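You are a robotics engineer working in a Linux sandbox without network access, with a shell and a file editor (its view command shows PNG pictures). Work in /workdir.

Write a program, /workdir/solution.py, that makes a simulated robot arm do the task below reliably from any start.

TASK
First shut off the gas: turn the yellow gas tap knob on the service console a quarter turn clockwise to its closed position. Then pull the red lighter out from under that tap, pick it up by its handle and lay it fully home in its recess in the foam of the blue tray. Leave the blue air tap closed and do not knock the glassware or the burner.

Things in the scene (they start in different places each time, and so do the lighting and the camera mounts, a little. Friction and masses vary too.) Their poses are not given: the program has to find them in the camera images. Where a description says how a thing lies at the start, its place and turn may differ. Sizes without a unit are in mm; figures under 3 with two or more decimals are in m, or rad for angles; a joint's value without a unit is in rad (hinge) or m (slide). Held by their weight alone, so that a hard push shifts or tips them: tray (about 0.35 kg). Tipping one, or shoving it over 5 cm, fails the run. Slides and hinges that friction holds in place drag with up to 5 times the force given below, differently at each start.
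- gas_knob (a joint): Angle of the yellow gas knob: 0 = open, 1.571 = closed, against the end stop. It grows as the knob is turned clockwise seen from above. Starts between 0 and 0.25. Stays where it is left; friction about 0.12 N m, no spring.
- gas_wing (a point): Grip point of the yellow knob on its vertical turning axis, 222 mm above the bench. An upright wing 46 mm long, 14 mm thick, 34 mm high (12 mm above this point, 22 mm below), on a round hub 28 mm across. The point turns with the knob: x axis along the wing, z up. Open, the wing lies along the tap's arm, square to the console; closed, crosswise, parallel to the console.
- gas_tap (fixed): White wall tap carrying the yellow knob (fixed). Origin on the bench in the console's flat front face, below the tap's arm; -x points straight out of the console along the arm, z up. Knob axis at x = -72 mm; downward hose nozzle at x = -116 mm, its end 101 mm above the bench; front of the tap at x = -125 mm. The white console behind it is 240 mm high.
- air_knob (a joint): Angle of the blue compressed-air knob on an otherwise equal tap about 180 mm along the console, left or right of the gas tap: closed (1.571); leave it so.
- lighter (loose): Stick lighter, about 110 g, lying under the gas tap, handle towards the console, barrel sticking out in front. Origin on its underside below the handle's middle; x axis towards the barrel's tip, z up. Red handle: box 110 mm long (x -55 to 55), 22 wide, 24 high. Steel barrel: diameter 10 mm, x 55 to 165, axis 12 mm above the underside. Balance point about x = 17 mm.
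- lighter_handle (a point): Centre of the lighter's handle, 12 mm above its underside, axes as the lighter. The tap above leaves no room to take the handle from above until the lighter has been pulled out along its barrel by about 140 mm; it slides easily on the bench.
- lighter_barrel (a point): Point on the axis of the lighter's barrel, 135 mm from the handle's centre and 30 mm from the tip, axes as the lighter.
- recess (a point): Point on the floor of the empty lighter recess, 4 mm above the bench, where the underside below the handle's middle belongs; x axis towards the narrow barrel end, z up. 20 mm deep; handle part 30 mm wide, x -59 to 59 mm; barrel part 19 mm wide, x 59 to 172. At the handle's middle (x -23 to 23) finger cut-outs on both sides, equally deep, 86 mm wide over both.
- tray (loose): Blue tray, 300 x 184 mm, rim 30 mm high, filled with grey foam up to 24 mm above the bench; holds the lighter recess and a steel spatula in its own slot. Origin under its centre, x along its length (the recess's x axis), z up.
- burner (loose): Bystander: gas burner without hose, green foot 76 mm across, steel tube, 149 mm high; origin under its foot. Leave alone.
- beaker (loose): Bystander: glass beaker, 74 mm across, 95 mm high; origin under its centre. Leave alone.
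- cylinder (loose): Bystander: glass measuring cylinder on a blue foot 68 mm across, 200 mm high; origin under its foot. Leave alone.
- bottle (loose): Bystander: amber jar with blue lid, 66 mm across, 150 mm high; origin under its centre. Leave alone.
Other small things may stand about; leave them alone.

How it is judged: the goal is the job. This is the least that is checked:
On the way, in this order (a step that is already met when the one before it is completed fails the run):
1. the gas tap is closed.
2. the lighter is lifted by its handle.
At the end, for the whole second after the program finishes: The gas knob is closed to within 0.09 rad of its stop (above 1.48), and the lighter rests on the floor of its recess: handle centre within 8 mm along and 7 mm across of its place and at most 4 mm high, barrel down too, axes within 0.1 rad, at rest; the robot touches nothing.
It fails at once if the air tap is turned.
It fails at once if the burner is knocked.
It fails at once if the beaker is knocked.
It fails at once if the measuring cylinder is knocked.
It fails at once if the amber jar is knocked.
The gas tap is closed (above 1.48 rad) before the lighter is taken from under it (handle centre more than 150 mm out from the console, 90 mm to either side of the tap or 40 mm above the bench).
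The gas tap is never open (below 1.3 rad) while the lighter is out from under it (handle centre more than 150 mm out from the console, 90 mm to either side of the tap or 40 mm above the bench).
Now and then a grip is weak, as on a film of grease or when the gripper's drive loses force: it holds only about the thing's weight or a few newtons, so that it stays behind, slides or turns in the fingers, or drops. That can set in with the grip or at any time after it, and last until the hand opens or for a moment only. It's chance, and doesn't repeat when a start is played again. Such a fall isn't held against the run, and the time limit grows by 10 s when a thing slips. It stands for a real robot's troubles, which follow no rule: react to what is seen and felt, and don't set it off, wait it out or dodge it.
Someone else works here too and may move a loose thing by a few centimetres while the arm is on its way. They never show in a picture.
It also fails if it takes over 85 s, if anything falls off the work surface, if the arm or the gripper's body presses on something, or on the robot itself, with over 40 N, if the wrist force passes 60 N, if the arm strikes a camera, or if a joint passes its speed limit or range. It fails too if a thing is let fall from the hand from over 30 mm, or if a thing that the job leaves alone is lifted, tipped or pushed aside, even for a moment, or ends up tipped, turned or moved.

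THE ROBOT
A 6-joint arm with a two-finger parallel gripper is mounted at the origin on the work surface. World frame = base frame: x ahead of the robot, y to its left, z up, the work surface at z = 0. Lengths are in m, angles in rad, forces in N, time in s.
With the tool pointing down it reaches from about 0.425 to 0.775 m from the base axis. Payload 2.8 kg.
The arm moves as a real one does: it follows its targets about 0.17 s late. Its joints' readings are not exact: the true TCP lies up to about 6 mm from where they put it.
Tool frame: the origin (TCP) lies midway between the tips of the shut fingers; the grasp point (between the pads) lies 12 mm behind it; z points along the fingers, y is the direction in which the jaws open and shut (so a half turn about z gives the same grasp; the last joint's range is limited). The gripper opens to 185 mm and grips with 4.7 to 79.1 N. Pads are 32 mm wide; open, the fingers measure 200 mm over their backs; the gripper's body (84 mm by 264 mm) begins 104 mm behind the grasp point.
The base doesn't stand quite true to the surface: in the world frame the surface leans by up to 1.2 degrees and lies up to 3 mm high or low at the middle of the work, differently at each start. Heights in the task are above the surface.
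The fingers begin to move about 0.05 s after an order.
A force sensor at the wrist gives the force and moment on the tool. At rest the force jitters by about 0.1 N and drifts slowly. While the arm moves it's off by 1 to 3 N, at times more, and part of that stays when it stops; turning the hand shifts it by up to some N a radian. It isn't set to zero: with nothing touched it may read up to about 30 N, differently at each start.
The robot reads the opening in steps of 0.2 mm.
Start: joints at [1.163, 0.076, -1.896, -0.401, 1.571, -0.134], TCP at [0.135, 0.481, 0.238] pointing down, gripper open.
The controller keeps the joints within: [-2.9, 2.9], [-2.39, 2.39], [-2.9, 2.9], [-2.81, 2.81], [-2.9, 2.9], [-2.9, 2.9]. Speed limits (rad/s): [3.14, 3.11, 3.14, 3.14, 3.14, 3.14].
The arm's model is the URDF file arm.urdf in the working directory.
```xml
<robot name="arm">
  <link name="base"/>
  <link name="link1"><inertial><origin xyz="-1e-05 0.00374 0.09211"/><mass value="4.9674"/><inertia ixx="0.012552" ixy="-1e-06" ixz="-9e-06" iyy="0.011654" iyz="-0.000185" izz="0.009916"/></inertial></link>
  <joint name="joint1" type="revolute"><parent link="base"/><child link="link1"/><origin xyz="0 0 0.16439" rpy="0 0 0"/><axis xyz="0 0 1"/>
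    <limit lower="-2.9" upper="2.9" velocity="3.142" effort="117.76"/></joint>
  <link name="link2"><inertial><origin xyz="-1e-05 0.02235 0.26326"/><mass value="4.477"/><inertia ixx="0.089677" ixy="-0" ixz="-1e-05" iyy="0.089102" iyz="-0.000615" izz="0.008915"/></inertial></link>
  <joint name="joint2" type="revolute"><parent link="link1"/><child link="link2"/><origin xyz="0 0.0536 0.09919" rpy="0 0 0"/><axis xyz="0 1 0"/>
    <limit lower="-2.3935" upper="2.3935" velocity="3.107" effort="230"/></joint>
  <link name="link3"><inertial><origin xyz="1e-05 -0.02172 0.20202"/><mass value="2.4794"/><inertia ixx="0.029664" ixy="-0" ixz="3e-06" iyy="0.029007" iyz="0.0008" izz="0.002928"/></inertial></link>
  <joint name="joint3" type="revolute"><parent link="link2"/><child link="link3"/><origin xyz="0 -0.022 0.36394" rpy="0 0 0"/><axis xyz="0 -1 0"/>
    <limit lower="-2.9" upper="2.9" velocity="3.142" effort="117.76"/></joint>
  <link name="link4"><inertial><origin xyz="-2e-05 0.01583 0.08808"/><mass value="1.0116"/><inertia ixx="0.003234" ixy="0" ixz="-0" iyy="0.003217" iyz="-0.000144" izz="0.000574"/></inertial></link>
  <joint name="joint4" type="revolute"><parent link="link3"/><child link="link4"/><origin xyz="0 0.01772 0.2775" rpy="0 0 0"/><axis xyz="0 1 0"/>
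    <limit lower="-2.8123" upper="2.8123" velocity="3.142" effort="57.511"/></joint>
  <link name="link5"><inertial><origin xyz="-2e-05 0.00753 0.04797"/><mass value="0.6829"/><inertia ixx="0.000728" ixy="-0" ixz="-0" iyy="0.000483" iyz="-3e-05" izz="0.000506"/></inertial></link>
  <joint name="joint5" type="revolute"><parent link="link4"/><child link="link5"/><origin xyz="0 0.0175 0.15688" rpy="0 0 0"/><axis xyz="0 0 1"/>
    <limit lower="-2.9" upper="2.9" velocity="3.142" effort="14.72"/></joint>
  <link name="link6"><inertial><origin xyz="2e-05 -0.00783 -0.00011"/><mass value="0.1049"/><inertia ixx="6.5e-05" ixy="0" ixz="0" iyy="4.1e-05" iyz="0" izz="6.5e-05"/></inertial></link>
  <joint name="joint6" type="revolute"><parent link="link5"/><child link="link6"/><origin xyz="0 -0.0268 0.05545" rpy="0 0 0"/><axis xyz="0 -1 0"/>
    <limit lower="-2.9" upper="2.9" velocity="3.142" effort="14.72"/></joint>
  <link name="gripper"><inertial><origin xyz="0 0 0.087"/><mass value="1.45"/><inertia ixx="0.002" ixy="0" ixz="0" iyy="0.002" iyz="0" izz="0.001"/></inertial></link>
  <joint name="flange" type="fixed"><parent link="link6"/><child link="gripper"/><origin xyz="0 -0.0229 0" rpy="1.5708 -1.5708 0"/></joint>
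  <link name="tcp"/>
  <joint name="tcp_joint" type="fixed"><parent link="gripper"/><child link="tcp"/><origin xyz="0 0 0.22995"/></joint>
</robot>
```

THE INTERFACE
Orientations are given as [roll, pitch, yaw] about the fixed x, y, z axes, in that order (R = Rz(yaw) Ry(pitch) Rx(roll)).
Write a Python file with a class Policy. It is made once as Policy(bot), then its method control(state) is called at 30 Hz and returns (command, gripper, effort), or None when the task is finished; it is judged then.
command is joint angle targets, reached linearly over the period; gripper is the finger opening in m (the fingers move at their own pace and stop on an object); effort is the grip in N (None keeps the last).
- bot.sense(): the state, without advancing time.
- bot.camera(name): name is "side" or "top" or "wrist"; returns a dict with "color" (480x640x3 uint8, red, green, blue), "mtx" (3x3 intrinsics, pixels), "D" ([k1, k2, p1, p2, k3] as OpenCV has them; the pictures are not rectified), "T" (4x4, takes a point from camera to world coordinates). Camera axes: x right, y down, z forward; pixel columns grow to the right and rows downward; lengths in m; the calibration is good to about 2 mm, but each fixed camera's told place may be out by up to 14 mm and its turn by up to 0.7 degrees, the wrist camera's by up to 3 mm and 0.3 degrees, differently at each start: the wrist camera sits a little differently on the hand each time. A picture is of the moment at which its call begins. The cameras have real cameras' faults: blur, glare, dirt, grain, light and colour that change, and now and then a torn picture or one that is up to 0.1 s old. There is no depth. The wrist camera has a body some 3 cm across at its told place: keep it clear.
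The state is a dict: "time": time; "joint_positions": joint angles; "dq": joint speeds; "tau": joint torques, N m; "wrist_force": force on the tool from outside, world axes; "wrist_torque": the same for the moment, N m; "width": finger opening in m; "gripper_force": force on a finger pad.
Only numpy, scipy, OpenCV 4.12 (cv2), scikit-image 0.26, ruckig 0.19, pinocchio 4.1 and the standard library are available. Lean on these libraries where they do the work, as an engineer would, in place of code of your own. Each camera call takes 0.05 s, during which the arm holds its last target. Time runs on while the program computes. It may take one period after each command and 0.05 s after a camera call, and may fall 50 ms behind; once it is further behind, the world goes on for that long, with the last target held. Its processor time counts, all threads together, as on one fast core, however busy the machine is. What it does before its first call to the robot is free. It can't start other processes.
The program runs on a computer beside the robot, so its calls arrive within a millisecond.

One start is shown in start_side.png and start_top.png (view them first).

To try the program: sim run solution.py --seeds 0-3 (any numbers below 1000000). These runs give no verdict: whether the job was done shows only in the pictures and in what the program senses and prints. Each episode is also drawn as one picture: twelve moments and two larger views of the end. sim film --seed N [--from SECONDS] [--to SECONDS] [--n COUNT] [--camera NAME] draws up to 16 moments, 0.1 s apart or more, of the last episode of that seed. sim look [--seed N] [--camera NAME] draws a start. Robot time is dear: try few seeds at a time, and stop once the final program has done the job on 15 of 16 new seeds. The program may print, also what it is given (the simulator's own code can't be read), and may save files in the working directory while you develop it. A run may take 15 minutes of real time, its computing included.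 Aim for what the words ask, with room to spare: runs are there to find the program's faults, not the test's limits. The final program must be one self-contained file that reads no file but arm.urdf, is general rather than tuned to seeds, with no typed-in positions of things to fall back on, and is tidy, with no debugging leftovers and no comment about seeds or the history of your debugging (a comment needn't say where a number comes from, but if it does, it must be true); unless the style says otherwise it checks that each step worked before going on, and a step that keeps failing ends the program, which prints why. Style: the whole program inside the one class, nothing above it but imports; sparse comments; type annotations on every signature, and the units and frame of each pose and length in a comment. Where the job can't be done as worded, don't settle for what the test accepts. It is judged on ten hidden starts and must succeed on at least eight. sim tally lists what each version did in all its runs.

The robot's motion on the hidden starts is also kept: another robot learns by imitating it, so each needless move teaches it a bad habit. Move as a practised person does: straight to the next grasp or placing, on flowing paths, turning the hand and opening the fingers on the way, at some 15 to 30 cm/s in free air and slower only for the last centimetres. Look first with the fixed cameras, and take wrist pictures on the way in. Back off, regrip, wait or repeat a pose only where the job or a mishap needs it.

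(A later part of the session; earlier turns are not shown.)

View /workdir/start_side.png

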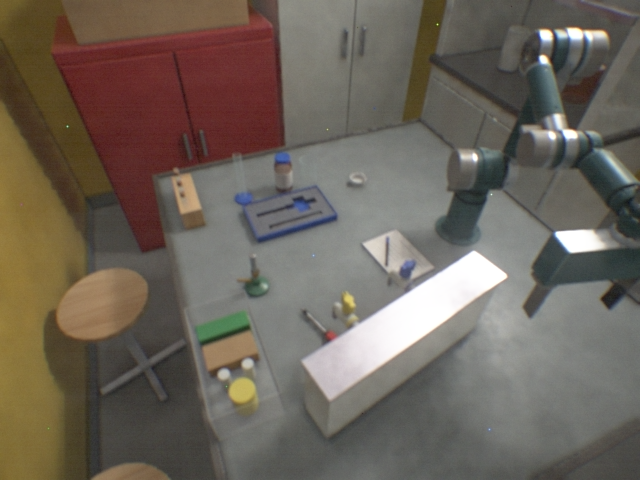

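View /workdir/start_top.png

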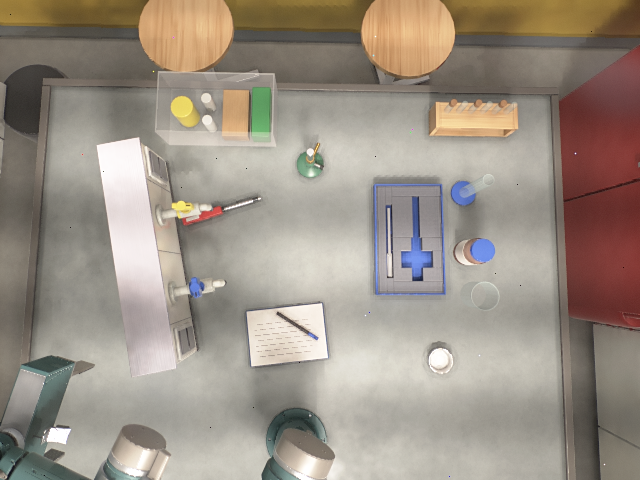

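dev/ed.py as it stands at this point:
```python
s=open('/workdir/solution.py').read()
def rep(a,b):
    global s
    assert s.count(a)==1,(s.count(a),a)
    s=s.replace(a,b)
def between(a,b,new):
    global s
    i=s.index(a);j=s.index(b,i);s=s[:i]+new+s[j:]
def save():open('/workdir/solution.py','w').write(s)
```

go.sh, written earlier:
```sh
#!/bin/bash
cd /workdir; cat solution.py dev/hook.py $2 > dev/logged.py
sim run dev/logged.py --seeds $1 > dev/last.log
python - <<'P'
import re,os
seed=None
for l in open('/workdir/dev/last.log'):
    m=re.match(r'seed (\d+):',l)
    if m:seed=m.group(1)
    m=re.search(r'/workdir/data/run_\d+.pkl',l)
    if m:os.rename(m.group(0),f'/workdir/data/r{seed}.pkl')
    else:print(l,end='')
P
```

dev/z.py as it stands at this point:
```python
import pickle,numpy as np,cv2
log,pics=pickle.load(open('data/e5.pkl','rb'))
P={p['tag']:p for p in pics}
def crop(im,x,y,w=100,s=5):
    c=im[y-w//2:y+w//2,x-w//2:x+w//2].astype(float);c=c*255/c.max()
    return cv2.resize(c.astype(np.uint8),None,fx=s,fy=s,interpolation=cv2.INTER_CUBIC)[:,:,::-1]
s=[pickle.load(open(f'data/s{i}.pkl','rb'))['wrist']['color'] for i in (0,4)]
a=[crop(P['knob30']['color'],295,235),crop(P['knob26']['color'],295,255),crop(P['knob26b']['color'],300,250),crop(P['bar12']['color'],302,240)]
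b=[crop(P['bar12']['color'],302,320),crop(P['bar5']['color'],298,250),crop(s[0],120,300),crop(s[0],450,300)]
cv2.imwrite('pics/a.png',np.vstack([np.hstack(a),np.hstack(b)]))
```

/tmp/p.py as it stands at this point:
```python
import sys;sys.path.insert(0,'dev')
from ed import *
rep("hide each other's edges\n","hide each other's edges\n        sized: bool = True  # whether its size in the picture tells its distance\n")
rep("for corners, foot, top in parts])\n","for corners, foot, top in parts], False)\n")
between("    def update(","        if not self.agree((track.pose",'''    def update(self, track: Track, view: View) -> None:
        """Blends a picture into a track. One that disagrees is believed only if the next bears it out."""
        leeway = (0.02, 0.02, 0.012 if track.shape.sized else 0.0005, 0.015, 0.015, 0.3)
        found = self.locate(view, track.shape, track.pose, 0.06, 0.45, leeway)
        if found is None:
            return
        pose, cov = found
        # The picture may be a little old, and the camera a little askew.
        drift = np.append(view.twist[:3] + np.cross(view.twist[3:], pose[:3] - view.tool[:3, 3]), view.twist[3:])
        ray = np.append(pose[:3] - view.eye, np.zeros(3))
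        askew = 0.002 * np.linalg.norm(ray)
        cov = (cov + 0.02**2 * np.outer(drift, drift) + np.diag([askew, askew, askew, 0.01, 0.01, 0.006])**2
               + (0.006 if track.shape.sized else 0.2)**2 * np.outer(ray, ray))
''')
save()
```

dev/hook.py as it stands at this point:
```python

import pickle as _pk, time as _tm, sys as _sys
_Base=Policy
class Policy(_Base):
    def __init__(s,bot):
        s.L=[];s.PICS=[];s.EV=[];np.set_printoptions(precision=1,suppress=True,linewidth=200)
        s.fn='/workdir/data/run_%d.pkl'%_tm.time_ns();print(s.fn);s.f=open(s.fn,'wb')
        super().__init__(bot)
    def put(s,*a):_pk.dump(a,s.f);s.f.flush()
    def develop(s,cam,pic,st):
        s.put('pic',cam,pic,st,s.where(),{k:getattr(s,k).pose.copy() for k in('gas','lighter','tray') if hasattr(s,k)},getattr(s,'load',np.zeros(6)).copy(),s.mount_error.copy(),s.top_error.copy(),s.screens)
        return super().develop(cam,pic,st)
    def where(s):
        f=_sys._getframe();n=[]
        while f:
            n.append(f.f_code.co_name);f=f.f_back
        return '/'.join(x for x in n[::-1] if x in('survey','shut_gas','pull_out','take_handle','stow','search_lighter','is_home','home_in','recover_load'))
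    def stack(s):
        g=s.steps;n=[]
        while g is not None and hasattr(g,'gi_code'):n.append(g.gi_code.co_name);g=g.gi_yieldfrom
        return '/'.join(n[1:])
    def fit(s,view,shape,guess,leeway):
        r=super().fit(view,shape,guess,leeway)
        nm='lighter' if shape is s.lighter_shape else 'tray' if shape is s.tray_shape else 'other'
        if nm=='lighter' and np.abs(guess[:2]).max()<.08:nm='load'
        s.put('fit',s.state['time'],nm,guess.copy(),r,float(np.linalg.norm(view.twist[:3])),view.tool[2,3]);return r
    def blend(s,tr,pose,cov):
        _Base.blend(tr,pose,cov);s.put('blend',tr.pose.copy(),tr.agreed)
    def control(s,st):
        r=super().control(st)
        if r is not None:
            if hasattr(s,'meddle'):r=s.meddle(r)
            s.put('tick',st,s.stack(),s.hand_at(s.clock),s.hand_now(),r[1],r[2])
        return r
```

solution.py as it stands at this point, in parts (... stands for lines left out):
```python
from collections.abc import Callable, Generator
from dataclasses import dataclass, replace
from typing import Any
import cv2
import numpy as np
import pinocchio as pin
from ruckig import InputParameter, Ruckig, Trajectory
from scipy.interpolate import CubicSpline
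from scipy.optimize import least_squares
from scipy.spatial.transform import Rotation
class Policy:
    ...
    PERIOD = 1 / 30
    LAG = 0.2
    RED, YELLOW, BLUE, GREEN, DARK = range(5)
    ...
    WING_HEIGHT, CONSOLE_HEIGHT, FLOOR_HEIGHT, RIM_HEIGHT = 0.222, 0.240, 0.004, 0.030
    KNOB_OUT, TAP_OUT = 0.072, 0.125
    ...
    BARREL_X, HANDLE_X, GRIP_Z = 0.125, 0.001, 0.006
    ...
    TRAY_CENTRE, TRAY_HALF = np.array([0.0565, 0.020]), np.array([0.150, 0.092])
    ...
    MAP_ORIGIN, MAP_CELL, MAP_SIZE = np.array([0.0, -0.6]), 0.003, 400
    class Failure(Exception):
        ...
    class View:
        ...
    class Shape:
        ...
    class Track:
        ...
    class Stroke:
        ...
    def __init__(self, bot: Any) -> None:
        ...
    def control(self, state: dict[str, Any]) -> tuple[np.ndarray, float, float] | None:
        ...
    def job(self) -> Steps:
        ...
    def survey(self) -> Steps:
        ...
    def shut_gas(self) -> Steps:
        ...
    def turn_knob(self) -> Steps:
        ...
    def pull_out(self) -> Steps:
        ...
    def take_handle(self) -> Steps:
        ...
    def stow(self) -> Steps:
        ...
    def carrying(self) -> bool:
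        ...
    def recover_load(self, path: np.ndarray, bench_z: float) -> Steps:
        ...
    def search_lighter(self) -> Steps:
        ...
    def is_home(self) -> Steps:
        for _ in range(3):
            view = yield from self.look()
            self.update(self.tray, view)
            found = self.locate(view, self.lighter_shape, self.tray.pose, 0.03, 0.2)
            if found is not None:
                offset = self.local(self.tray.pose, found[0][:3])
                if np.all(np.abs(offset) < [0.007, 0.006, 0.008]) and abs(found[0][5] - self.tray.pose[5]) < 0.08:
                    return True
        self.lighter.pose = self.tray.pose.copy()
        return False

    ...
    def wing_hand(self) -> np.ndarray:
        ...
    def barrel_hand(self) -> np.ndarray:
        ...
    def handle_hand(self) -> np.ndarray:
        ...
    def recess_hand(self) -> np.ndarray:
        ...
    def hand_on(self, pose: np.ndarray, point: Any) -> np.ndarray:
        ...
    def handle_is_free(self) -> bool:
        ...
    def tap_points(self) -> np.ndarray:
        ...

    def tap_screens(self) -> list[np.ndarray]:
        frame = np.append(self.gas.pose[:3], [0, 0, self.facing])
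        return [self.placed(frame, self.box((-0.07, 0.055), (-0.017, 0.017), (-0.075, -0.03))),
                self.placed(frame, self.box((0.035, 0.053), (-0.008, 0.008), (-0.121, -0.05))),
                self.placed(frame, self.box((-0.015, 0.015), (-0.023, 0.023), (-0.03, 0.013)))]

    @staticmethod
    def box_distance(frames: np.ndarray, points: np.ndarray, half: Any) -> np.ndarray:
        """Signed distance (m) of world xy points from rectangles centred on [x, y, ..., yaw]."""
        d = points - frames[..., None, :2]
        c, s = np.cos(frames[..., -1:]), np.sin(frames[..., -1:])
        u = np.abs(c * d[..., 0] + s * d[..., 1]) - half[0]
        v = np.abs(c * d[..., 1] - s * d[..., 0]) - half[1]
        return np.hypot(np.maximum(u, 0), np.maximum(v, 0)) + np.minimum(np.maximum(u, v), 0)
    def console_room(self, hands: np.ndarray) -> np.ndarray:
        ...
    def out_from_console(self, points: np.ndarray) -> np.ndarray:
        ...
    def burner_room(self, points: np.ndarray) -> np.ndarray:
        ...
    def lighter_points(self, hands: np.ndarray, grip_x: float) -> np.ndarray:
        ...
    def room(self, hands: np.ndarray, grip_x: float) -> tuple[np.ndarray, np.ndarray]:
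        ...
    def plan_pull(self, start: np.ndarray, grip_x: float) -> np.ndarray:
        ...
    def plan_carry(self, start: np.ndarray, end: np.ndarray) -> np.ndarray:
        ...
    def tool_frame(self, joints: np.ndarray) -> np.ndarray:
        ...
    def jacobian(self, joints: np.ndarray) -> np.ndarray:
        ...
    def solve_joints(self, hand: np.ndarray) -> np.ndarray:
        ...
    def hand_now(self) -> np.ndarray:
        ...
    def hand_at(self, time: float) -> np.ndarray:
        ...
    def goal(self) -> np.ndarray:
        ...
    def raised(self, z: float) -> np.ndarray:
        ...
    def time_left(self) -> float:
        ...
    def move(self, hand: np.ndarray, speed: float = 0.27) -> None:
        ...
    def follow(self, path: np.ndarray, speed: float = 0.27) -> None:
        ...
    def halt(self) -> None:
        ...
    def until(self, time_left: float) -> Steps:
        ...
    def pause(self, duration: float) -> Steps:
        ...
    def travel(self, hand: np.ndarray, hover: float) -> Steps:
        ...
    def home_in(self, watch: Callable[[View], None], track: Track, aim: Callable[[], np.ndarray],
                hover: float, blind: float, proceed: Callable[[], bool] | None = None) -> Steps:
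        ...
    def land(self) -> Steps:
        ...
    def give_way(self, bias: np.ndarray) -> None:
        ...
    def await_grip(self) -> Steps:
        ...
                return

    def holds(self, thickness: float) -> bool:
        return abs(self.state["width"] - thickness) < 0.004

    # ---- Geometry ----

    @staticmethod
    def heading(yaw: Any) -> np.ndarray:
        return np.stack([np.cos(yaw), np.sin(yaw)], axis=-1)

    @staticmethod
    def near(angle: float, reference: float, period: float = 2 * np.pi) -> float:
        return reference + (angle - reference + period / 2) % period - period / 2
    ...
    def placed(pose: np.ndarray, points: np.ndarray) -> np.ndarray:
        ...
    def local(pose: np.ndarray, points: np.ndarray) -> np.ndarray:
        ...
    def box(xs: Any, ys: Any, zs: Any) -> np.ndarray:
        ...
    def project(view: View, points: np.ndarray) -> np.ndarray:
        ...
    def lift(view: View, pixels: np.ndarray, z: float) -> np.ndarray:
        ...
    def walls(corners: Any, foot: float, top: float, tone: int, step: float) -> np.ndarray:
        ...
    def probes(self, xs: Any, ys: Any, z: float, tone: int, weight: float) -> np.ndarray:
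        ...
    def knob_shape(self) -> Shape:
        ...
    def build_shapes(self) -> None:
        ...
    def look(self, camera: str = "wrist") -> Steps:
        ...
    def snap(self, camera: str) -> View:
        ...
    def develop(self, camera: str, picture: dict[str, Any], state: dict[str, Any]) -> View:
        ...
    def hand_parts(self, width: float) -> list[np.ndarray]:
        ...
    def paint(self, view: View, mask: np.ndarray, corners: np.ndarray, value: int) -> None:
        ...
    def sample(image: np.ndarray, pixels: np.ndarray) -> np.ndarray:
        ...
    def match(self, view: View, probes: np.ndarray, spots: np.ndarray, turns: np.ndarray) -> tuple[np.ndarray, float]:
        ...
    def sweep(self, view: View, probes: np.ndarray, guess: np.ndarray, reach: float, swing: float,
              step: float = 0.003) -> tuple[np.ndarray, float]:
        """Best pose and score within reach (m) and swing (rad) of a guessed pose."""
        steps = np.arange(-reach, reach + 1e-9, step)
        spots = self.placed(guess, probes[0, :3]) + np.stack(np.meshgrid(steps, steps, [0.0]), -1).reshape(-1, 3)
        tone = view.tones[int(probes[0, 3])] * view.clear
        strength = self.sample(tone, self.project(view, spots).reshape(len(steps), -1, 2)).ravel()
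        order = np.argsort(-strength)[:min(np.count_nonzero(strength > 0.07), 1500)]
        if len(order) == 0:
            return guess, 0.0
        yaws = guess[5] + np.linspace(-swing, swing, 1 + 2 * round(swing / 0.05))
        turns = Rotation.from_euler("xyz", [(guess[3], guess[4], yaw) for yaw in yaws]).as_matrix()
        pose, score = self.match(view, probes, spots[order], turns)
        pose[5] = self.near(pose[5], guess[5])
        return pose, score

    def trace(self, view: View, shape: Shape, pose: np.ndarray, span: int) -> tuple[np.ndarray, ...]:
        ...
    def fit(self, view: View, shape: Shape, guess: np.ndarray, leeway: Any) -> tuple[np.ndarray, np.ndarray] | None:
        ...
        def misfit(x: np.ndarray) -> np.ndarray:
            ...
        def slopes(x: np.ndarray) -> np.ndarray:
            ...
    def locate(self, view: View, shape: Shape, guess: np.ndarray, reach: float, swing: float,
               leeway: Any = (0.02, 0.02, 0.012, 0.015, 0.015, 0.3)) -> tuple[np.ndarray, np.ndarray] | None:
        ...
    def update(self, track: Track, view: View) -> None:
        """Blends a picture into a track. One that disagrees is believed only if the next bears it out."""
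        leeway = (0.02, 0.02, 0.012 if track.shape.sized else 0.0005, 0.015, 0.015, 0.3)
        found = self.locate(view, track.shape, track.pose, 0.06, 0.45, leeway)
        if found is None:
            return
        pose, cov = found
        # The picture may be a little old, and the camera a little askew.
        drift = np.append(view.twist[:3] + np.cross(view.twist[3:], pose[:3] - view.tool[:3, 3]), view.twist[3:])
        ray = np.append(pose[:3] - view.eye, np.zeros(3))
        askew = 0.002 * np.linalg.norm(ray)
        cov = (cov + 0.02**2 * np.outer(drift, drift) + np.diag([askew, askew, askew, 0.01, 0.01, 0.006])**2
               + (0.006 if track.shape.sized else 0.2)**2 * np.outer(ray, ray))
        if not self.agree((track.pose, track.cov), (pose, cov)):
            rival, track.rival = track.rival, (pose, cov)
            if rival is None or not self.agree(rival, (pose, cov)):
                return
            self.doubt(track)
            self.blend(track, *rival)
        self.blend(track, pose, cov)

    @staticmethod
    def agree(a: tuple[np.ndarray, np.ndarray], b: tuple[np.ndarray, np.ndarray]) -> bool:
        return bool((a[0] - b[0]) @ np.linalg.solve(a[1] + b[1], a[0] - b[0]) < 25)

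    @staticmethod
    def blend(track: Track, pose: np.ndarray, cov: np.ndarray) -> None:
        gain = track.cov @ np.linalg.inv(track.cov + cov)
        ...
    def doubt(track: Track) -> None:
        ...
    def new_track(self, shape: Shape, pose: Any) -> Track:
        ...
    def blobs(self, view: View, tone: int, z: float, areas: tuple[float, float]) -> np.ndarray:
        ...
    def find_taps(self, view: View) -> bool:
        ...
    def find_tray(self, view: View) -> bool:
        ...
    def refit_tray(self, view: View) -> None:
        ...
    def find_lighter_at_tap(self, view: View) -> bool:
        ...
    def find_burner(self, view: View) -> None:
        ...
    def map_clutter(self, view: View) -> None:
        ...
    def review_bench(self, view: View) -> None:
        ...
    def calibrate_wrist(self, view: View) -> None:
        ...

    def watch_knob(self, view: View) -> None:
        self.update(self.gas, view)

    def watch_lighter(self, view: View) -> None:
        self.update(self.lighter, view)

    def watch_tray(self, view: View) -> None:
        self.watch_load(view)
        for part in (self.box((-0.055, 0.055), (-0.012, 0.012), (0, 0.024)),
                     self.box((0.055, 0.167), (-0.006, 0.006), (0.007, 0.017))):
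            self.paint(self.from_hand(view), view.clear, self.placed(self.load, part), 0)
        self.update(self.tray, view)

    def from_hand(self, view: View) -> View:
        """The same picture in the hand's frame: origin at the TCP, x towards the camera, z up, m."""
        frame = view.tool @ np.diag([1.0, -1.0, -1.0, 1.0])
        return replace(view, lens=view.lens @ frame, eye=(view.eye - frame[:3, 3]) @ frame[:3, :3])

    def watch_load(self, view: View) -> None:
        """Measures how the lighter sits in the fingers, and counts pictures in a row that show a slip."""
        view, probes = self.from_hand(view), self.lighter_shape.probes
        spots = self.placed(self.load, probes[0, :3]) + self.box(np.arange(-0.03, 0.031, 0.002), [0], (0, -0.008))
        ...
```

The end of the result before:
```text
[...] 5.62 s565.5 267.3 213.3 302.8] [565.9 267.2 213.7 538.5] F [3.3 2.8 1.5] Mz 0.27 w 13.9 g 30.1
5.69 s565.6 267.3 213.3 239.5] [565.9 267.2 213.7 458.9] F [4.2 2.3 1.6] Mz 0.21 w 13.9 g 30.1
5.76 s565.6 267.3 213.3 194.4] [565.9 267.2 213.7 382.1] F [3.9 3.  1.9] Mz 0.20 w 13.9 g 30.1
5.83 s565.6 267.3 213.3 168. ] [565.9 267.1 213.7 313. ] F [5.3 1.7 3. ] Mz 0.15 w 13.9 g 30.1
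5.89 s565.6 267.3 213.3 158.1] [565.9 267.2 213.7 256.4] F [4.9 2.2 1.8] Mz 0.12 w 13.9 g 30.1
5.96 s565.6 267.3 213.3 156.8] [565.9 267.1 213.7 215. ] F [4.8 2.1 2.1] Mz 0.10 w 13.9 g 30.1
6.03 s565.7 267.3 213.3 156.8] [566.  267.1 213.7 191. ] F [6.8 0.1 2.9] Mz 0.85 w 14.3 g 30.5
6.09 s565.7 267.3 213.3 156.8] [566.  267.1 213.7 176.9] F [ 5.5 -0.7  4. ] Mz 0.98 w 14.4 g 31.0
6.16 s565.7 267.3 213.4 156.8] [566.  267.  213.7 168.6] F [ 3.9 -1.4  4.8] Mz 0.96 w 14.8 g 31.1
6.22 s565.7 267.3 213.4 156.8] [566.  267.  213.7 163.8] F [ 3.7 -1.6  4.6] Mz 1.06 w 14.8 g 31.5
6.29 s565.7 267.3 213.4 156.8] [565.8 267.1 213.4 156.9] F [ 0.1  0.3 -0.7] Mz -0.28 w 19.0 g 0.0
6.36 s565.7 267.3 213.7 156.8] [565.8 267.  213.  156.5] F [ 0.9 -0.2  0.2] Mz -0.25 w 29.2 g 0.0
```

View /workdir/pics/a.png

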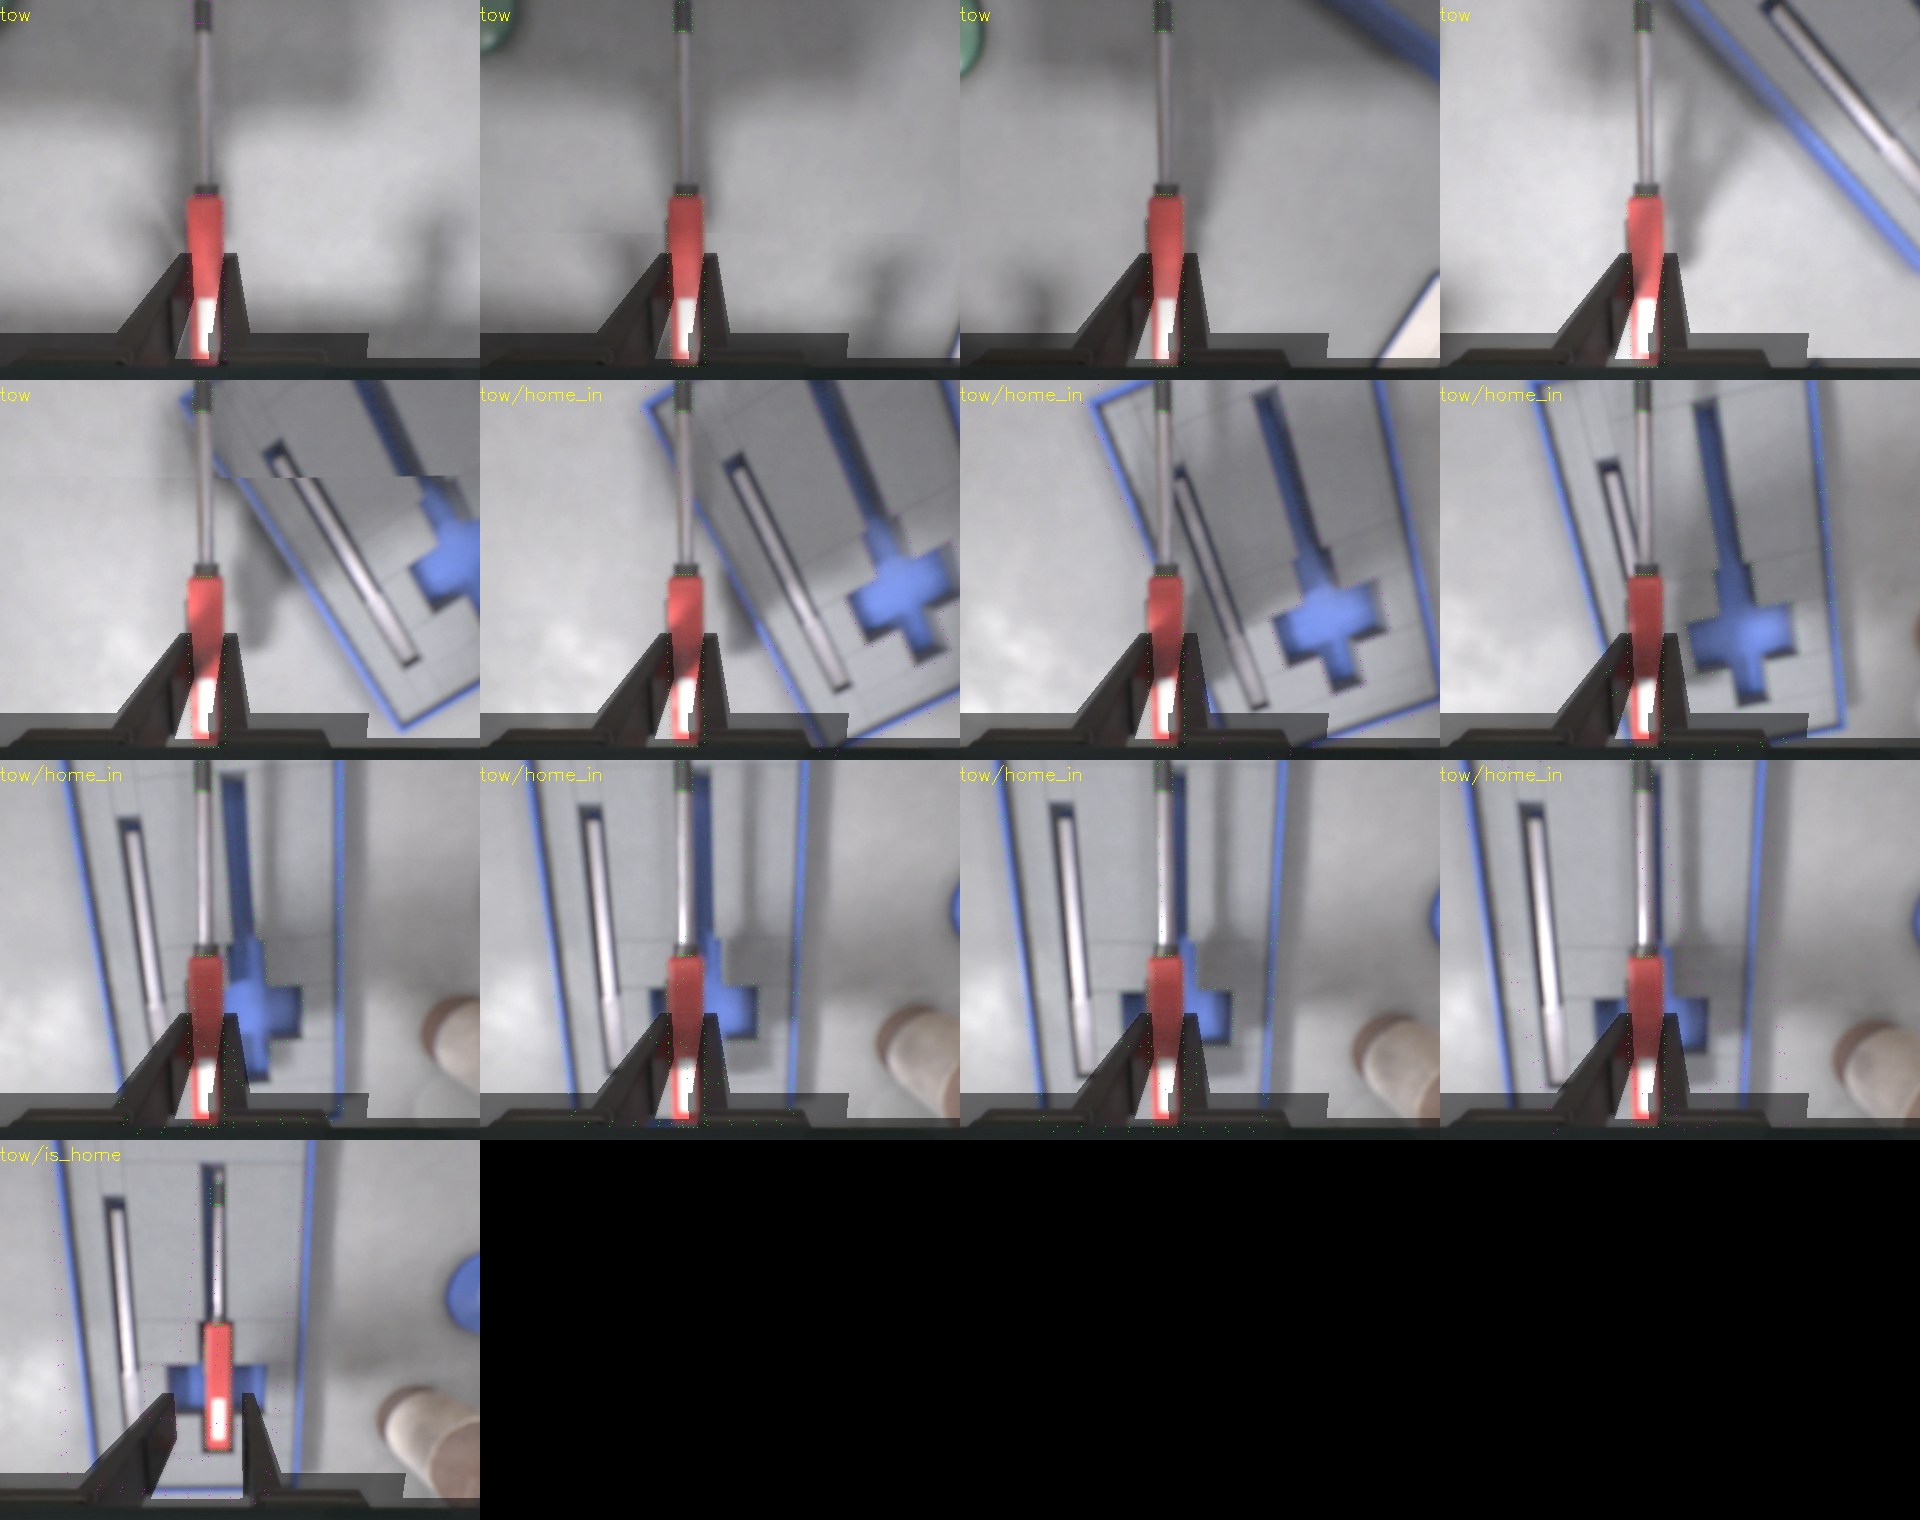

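```bash
cd /workdir; sed -i "s/s.hand_now(),r\[1\],r\[2\])/s.hand_now(),r[1],r[2],r[0],s.bot.sense()['time'])/" dev/hook.py
cat > dev/lag.py <<'E'
import pickle,numpy as np
from scipy.optimize import least_squares
log,_=pickle.load(open('data/e5.pkl','rb'))
t=np.array([l[0]['time'] for l in log]);q=np.array([l[0]['joint_positions'] for l in log]);c=np.array([l[1] for l in log]);tc=np.array([l[3] for l in log])
T=np.c_[tc,tc+1/30-1e-6].ravel();
for j in range(6):
    C=np.c_[np.r_[c[0,j],c[:-1,j]],c[:,j]].ravel()
    r=least_squares(lambda x:np.interp(t-x[0],T,C)-q[:,j],[.17]);print(j,r.x,np.abs(r.fun).max())
E
python dev/lag.py
cat > /tmp/p.py <<'E'
import sys;sys.path.insert(0,'dev')
from ed import *
rep("        tone = view.tones[int(probes[0, 3])] * view.clear\n","        tone = np.where(view.clear, view.tones[int(probes[0, 3])], np.float32(0.08))\n")
rep('''        cov = (cov + 0.02**2 * np.outer(drift, drift) + np.diag([askew, askew, askew, 0.01, 0.01, 0.006])**2
               + (0.006 if track.shape.sized else 0.2)**2 * np.outer(ray, ray))
''','''        cov = (cov + np.diag([askew, askew, askew, 0.01, 0.01, 0.006])**2
               + (0.006 if track.shape.sized else 0.2)**2 * np.outer(ray, ray))
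        fresh, stale = (cov + age**2 * np.outer(drift, drift) for age in (0.012, 0.07))
        gain = self.distance((track.pose, track.cov), (pose, fresh)) - self.distance((track.pose, track.cov), (pose, stale))
        cov = stale if gain > 4 else fresh
''')
rep("if not self.agree((track.pose, track.cov), (pose, cov)):","if self.distance((track.pose, track.cov), (pose, cov)) > 25:")
rep("not self.agree(rival, (pose, cov)):","self.distance(rival, (pose, cov)) > 25:")
between("    def agree(","    @staticmethod\n    def blend",'''    def distance(a: tuple[np.ndarray, np.ndarray], b: tuple[np.ndarray, np.ndarray]) -> float:
        """Squared Mahalanobis distance between two poses with covariances."""
        return float((a[0] - b[0]) @ np.linalg.solve(a[1] + b[1], a[0] - b[0]))

''')
rep('''            self.update(self.tray, view)
            found = self.locate(view, self.lighter_shape, self.tray.pose, 0.03, 0.2)
            if found is not None:
''','''            found = self.locate(view, self.lighter_shape, self.tray.pose, 0.03, 0.2)
            if found is not None:
                self.hide_lighter(view, found[0])
                self.update(self.tray, view)
''')
between("    def watch_tray","    def from_hand",'''    def watch_tray(self, view: View) -> None:
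        self.watch_load(view)
        self.hide_lighter(self.from_hand(view), self.load)
        self.update(self.tray, view)

    def hide_lighter(self, view: View, pose: np.ndarray) -> None:
        for part in (self.box((-0.055, 0.055), (-0.012, 0.012), (0, 0.024)),
                     self.box((0.055, 0.167), (-0.006, 0.006), (0.007, 0.017))):
            self.paint(view, view.clear, self.placed(pose, part), 0)

''')
save()
E
python /tmp/p.py; dev/go.sh 6-11
```

```text
0 [0.16947325] 0.035764352311063896
1 [0.17559319] 0.014339580236945315
2 [0.17297294] 0.025026925132898947
3 [0.16809218] 0.044083586450241796
4 [0.17] 0.00011066538440984708
5 [0.16043044] 0.04998461937516929
seed 6: ran (24.76 s, 0.12 s of it while the program computed)
  peaks (forces smoothed over 0.04 s; joint_speed as a share of its limit): {'wrist_N': 21.87, 'joint_speed': 0.39}
  printed:
    The lighter slipped in the fingers; setting it down to grip it again.
    Done: the gas is off and the lighter is home.
seed 7: ran (19.67 s, 0.07 s of it while the program computed)
  peaks (forces smoothed over 0.04 s; joint_speed as a share of its limit): {'wrist_N': 30.72, 'joint_speed': 0.57}
  printed:
    Done: the gas is off and the lighter is home.
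seed 8: stopped at 32.52 s: the program stopped with an error, or used up its computing time (32.52 s, 0.23 s of it while the program computed)
  peaks (forces smoothed over 0.04 s; joint_speed as a share of its limit): {'wrist_N': 37.02, 'joint_speed': 0.48}; upsets: ['tray was moved 16 mm at 11.2 s']
  printed:
    Traceback (most recent call last):
      File "/workdir/dev/logged.py", line 1075, in control
        r=super().control(st)
      File "/workdir/dev/logged.py", line 95, in control
        next(self.steps)
        ~~~~^^^^^^^^^^^^
      File "/workdir/dev/logged.py", line 117, in job
        if (yield from self.take_handle()) and (yield from self.stow()):
            ^^^^^^^^^^^^^^^^^^^^^^^^^^^^^
      File "/workdir/dev/logged.py", line 225, in take_handle
        if not (yield from self.home_in(self.watch_lighter, self.lighter, self.handle_hand, 0.04, 0.02)):
                ^^^^^^^^^^^^^^^^^^^^^^^^^^^^^^^^^^^^^^^^^^^^^^^^^^^^^^^^^^^^^^^^^^^^^^^^^^^^^^^^^^^^^^^
      File "/workdir/dev/logged.py", line 561, in home_in
        watch((yield from self.look()))
               ^^^^^^^^^^^^^^^^^^^^^^
      File "/workdir/dev/logged.py", line 720, in look
        return self.snap(camera)
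               ~~~~~~~~~^^^^^^^^
      File "/workdir/dev/logged.py", line 724, in snap
        return self.develop(camera, self.bot.camera(camera), state)
               ~~~~~~~~~~~~^^^^^^^^^^^^^^^^^^^^^^^^^^^^^^^^^^^^^^^^
      File "/workdir/dev/logged.py", line 1056, in develop
        s.put('pic',cam,pic,st,s.where(),{k:getattr(s,k).pose.copy() for k in('gas','lighter','tray') if hasattr(s,k)},getattr(s,'load',np.zeros(6)).copy(),s.mount_error.copy(),s.top_error.copy(),s.screens)
        ~~~~~^^^^^^^^^^^^^^^^^^^^^^^^^^^^^^^^^^^^^^^^^^^^^^^^^^^^^^^^^^^^^^^^^^^^^^^^^^^^^^^^^^^^^^^^^^^^^^^^^^^^^^^^^^^^^^^^^^^^^^^^^^^^^^^^^^^^^^^^^^^^^^^^^^^^^^^^^^^^^^^^^^^^^^^^^^^^^^^^^^^^^^^^^^^^^^^^^
      File "/workdir/dev/logged.py", line 1054, in put
        def put(s,*a):_pk.dump(a,s.f);s.f.flush()
                      ~~~~~~~~^^^^^^^
    OSError: [Errno 27] File too large
    The lighter slipped in the fingers; setting it down to grip it again.
    The lighter is not fully home; taking it again.
    The lighter slipped in the fingers; setting it down to grip it again.
seed 9: ran (19.37 s)
  peaks (forces smoothed over 0.04 s; joint_speed as a share of its limit): {'wrist_N': 14.44, 'joint_speed': 0.52}; upsets: ['tray was moved 22 mm at 15.2 s']
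  printed:
    Done: the gas is off and the lighter is home.
seed 10: stopped at 44.18 s: the program stopped with an error, or used up its computing time (44.18 s, 0.11 s of it while the program computed)
  peaks (forces smoothed over 0.04 s; joint_speed as a share of its limit): {'wrist_N': 27.44, 'joint_speed': 0.52}
  printed:
    Traceback (most recent call last):
      File "/workdir/dev/logged.py", line 1075, in control
        r=super().control(st)
      File "/workdir/dev/logged.py", line 95, in control
        next(self.steps)
        ~~~~^^^^^^^^^^^^
      File "/workdir/dev/logged.py", line 117, in job
        if (yield from self.take_handle()) and (yield from self.stow()):
            ^^^^^^^^^^^^^^^^^^^^^^^^^^^^^
      File "/workdir/dev/logged.py", line 225, in take_handle
        if not (yield from self.home_in(self.watch_lighter, self.lighter, self.handle_hand, 0.04, 0.02)):
                ^^^^^^^^^^^^^^^^^^^^^^^^^^^^^^^^^^^^^^^^^^^^^^^^^^^^^^^^^^^^^^^^^^^^^^^^^^^^^^^^^^^^^^^
      File "/workdir/dev/logged.py", line 561, in home_in
        watch((yield from self.look()))
               ^^^^^^^^^^^^^^^^^^^^^^
      File "/workdir/dev/logged.py", line 720, in look
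        return self.snap(camera)
               ~~~~~~~~~^^^^^^^^
      File "/workdir/dev/logged.py", line 724, in snap
        return self.develop(camera, self.bot.camera(camera), state)
               ~~~~~~~~~~~~^^^^^^^^^^^^^^^^^^^^^^^^^^^^^^^^^^^^^^^^
      File "/workdir/dev/logged.py", line 1056, in develop
        s.put('pic',cam,pic,st,s.where(),{k:getattr(s,k).pose.copy() for k in('gas','lighter','tray') if hasattr(s,k)},getattr(s,'load',np.zeros(6)).copy(),s.mount_error.copy(),s.top_error.copy(),s.screens)
        ~~~~~^^^^^^^^^^^^^^^^^^^^^^^^^^^^^^^^^^^^^^^^^^^^^^^^^^^^^^^^^^^^^^^^^^^^^^^^^^^^^^^^^^^^^^^^^^^^^^^^^^^^^^^^^^^^^^^^^^^^^^^^^^^^^^^^^^^^^^^^^^^^^^^^^^^^^^^^^^^^^^^^^^^^^^^^^^^^^^^^^^^^^^^^^^^^^^^^^
      File "/workdir/dev/logged.py", line 1054, in put
        def put(s,*a):_pk.dump(a,s.f);s.f.flush()
                      ~~~~~~~~^^^^^^^
    OSError: [Errno 27] File too large
    The lighter slipped in the fingers; setting it down to grip it again.
    The lighter slipped in the fingers; setting it down to grip it again.
    The lighter slipped in the fingers; setting it down to grip it again.
    The lighter slipped in the fingers; setting it down to grip it again.
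    The lighter slipped in the fingers; setting it down to grip it again.
seed 11: ran (19.48 s)
  peaks (forces smoothed over 0.04 s; joint_speed as a share of its limit): {'wrist_N': 9.33, 'joint_speed': 0.68}
  printed:
    Done: the gas is off and the lighter is home.
seed 6 drawn, picture: /workdir/pics/film_22_6.png
seed 7 drawn, picture: /workdir/pics/film_22_7.png
seed 8 drawn, picture: /workdir/pics/film_22_8.png
seed 9 drawn, picture: /workdir/pics/film_22_9.png
seed 10 drawn, picture: /workdir/pics/film_22_10.png
seed 11 drawn, picture: /workdir/pics/film_22_11.png
6 run
```

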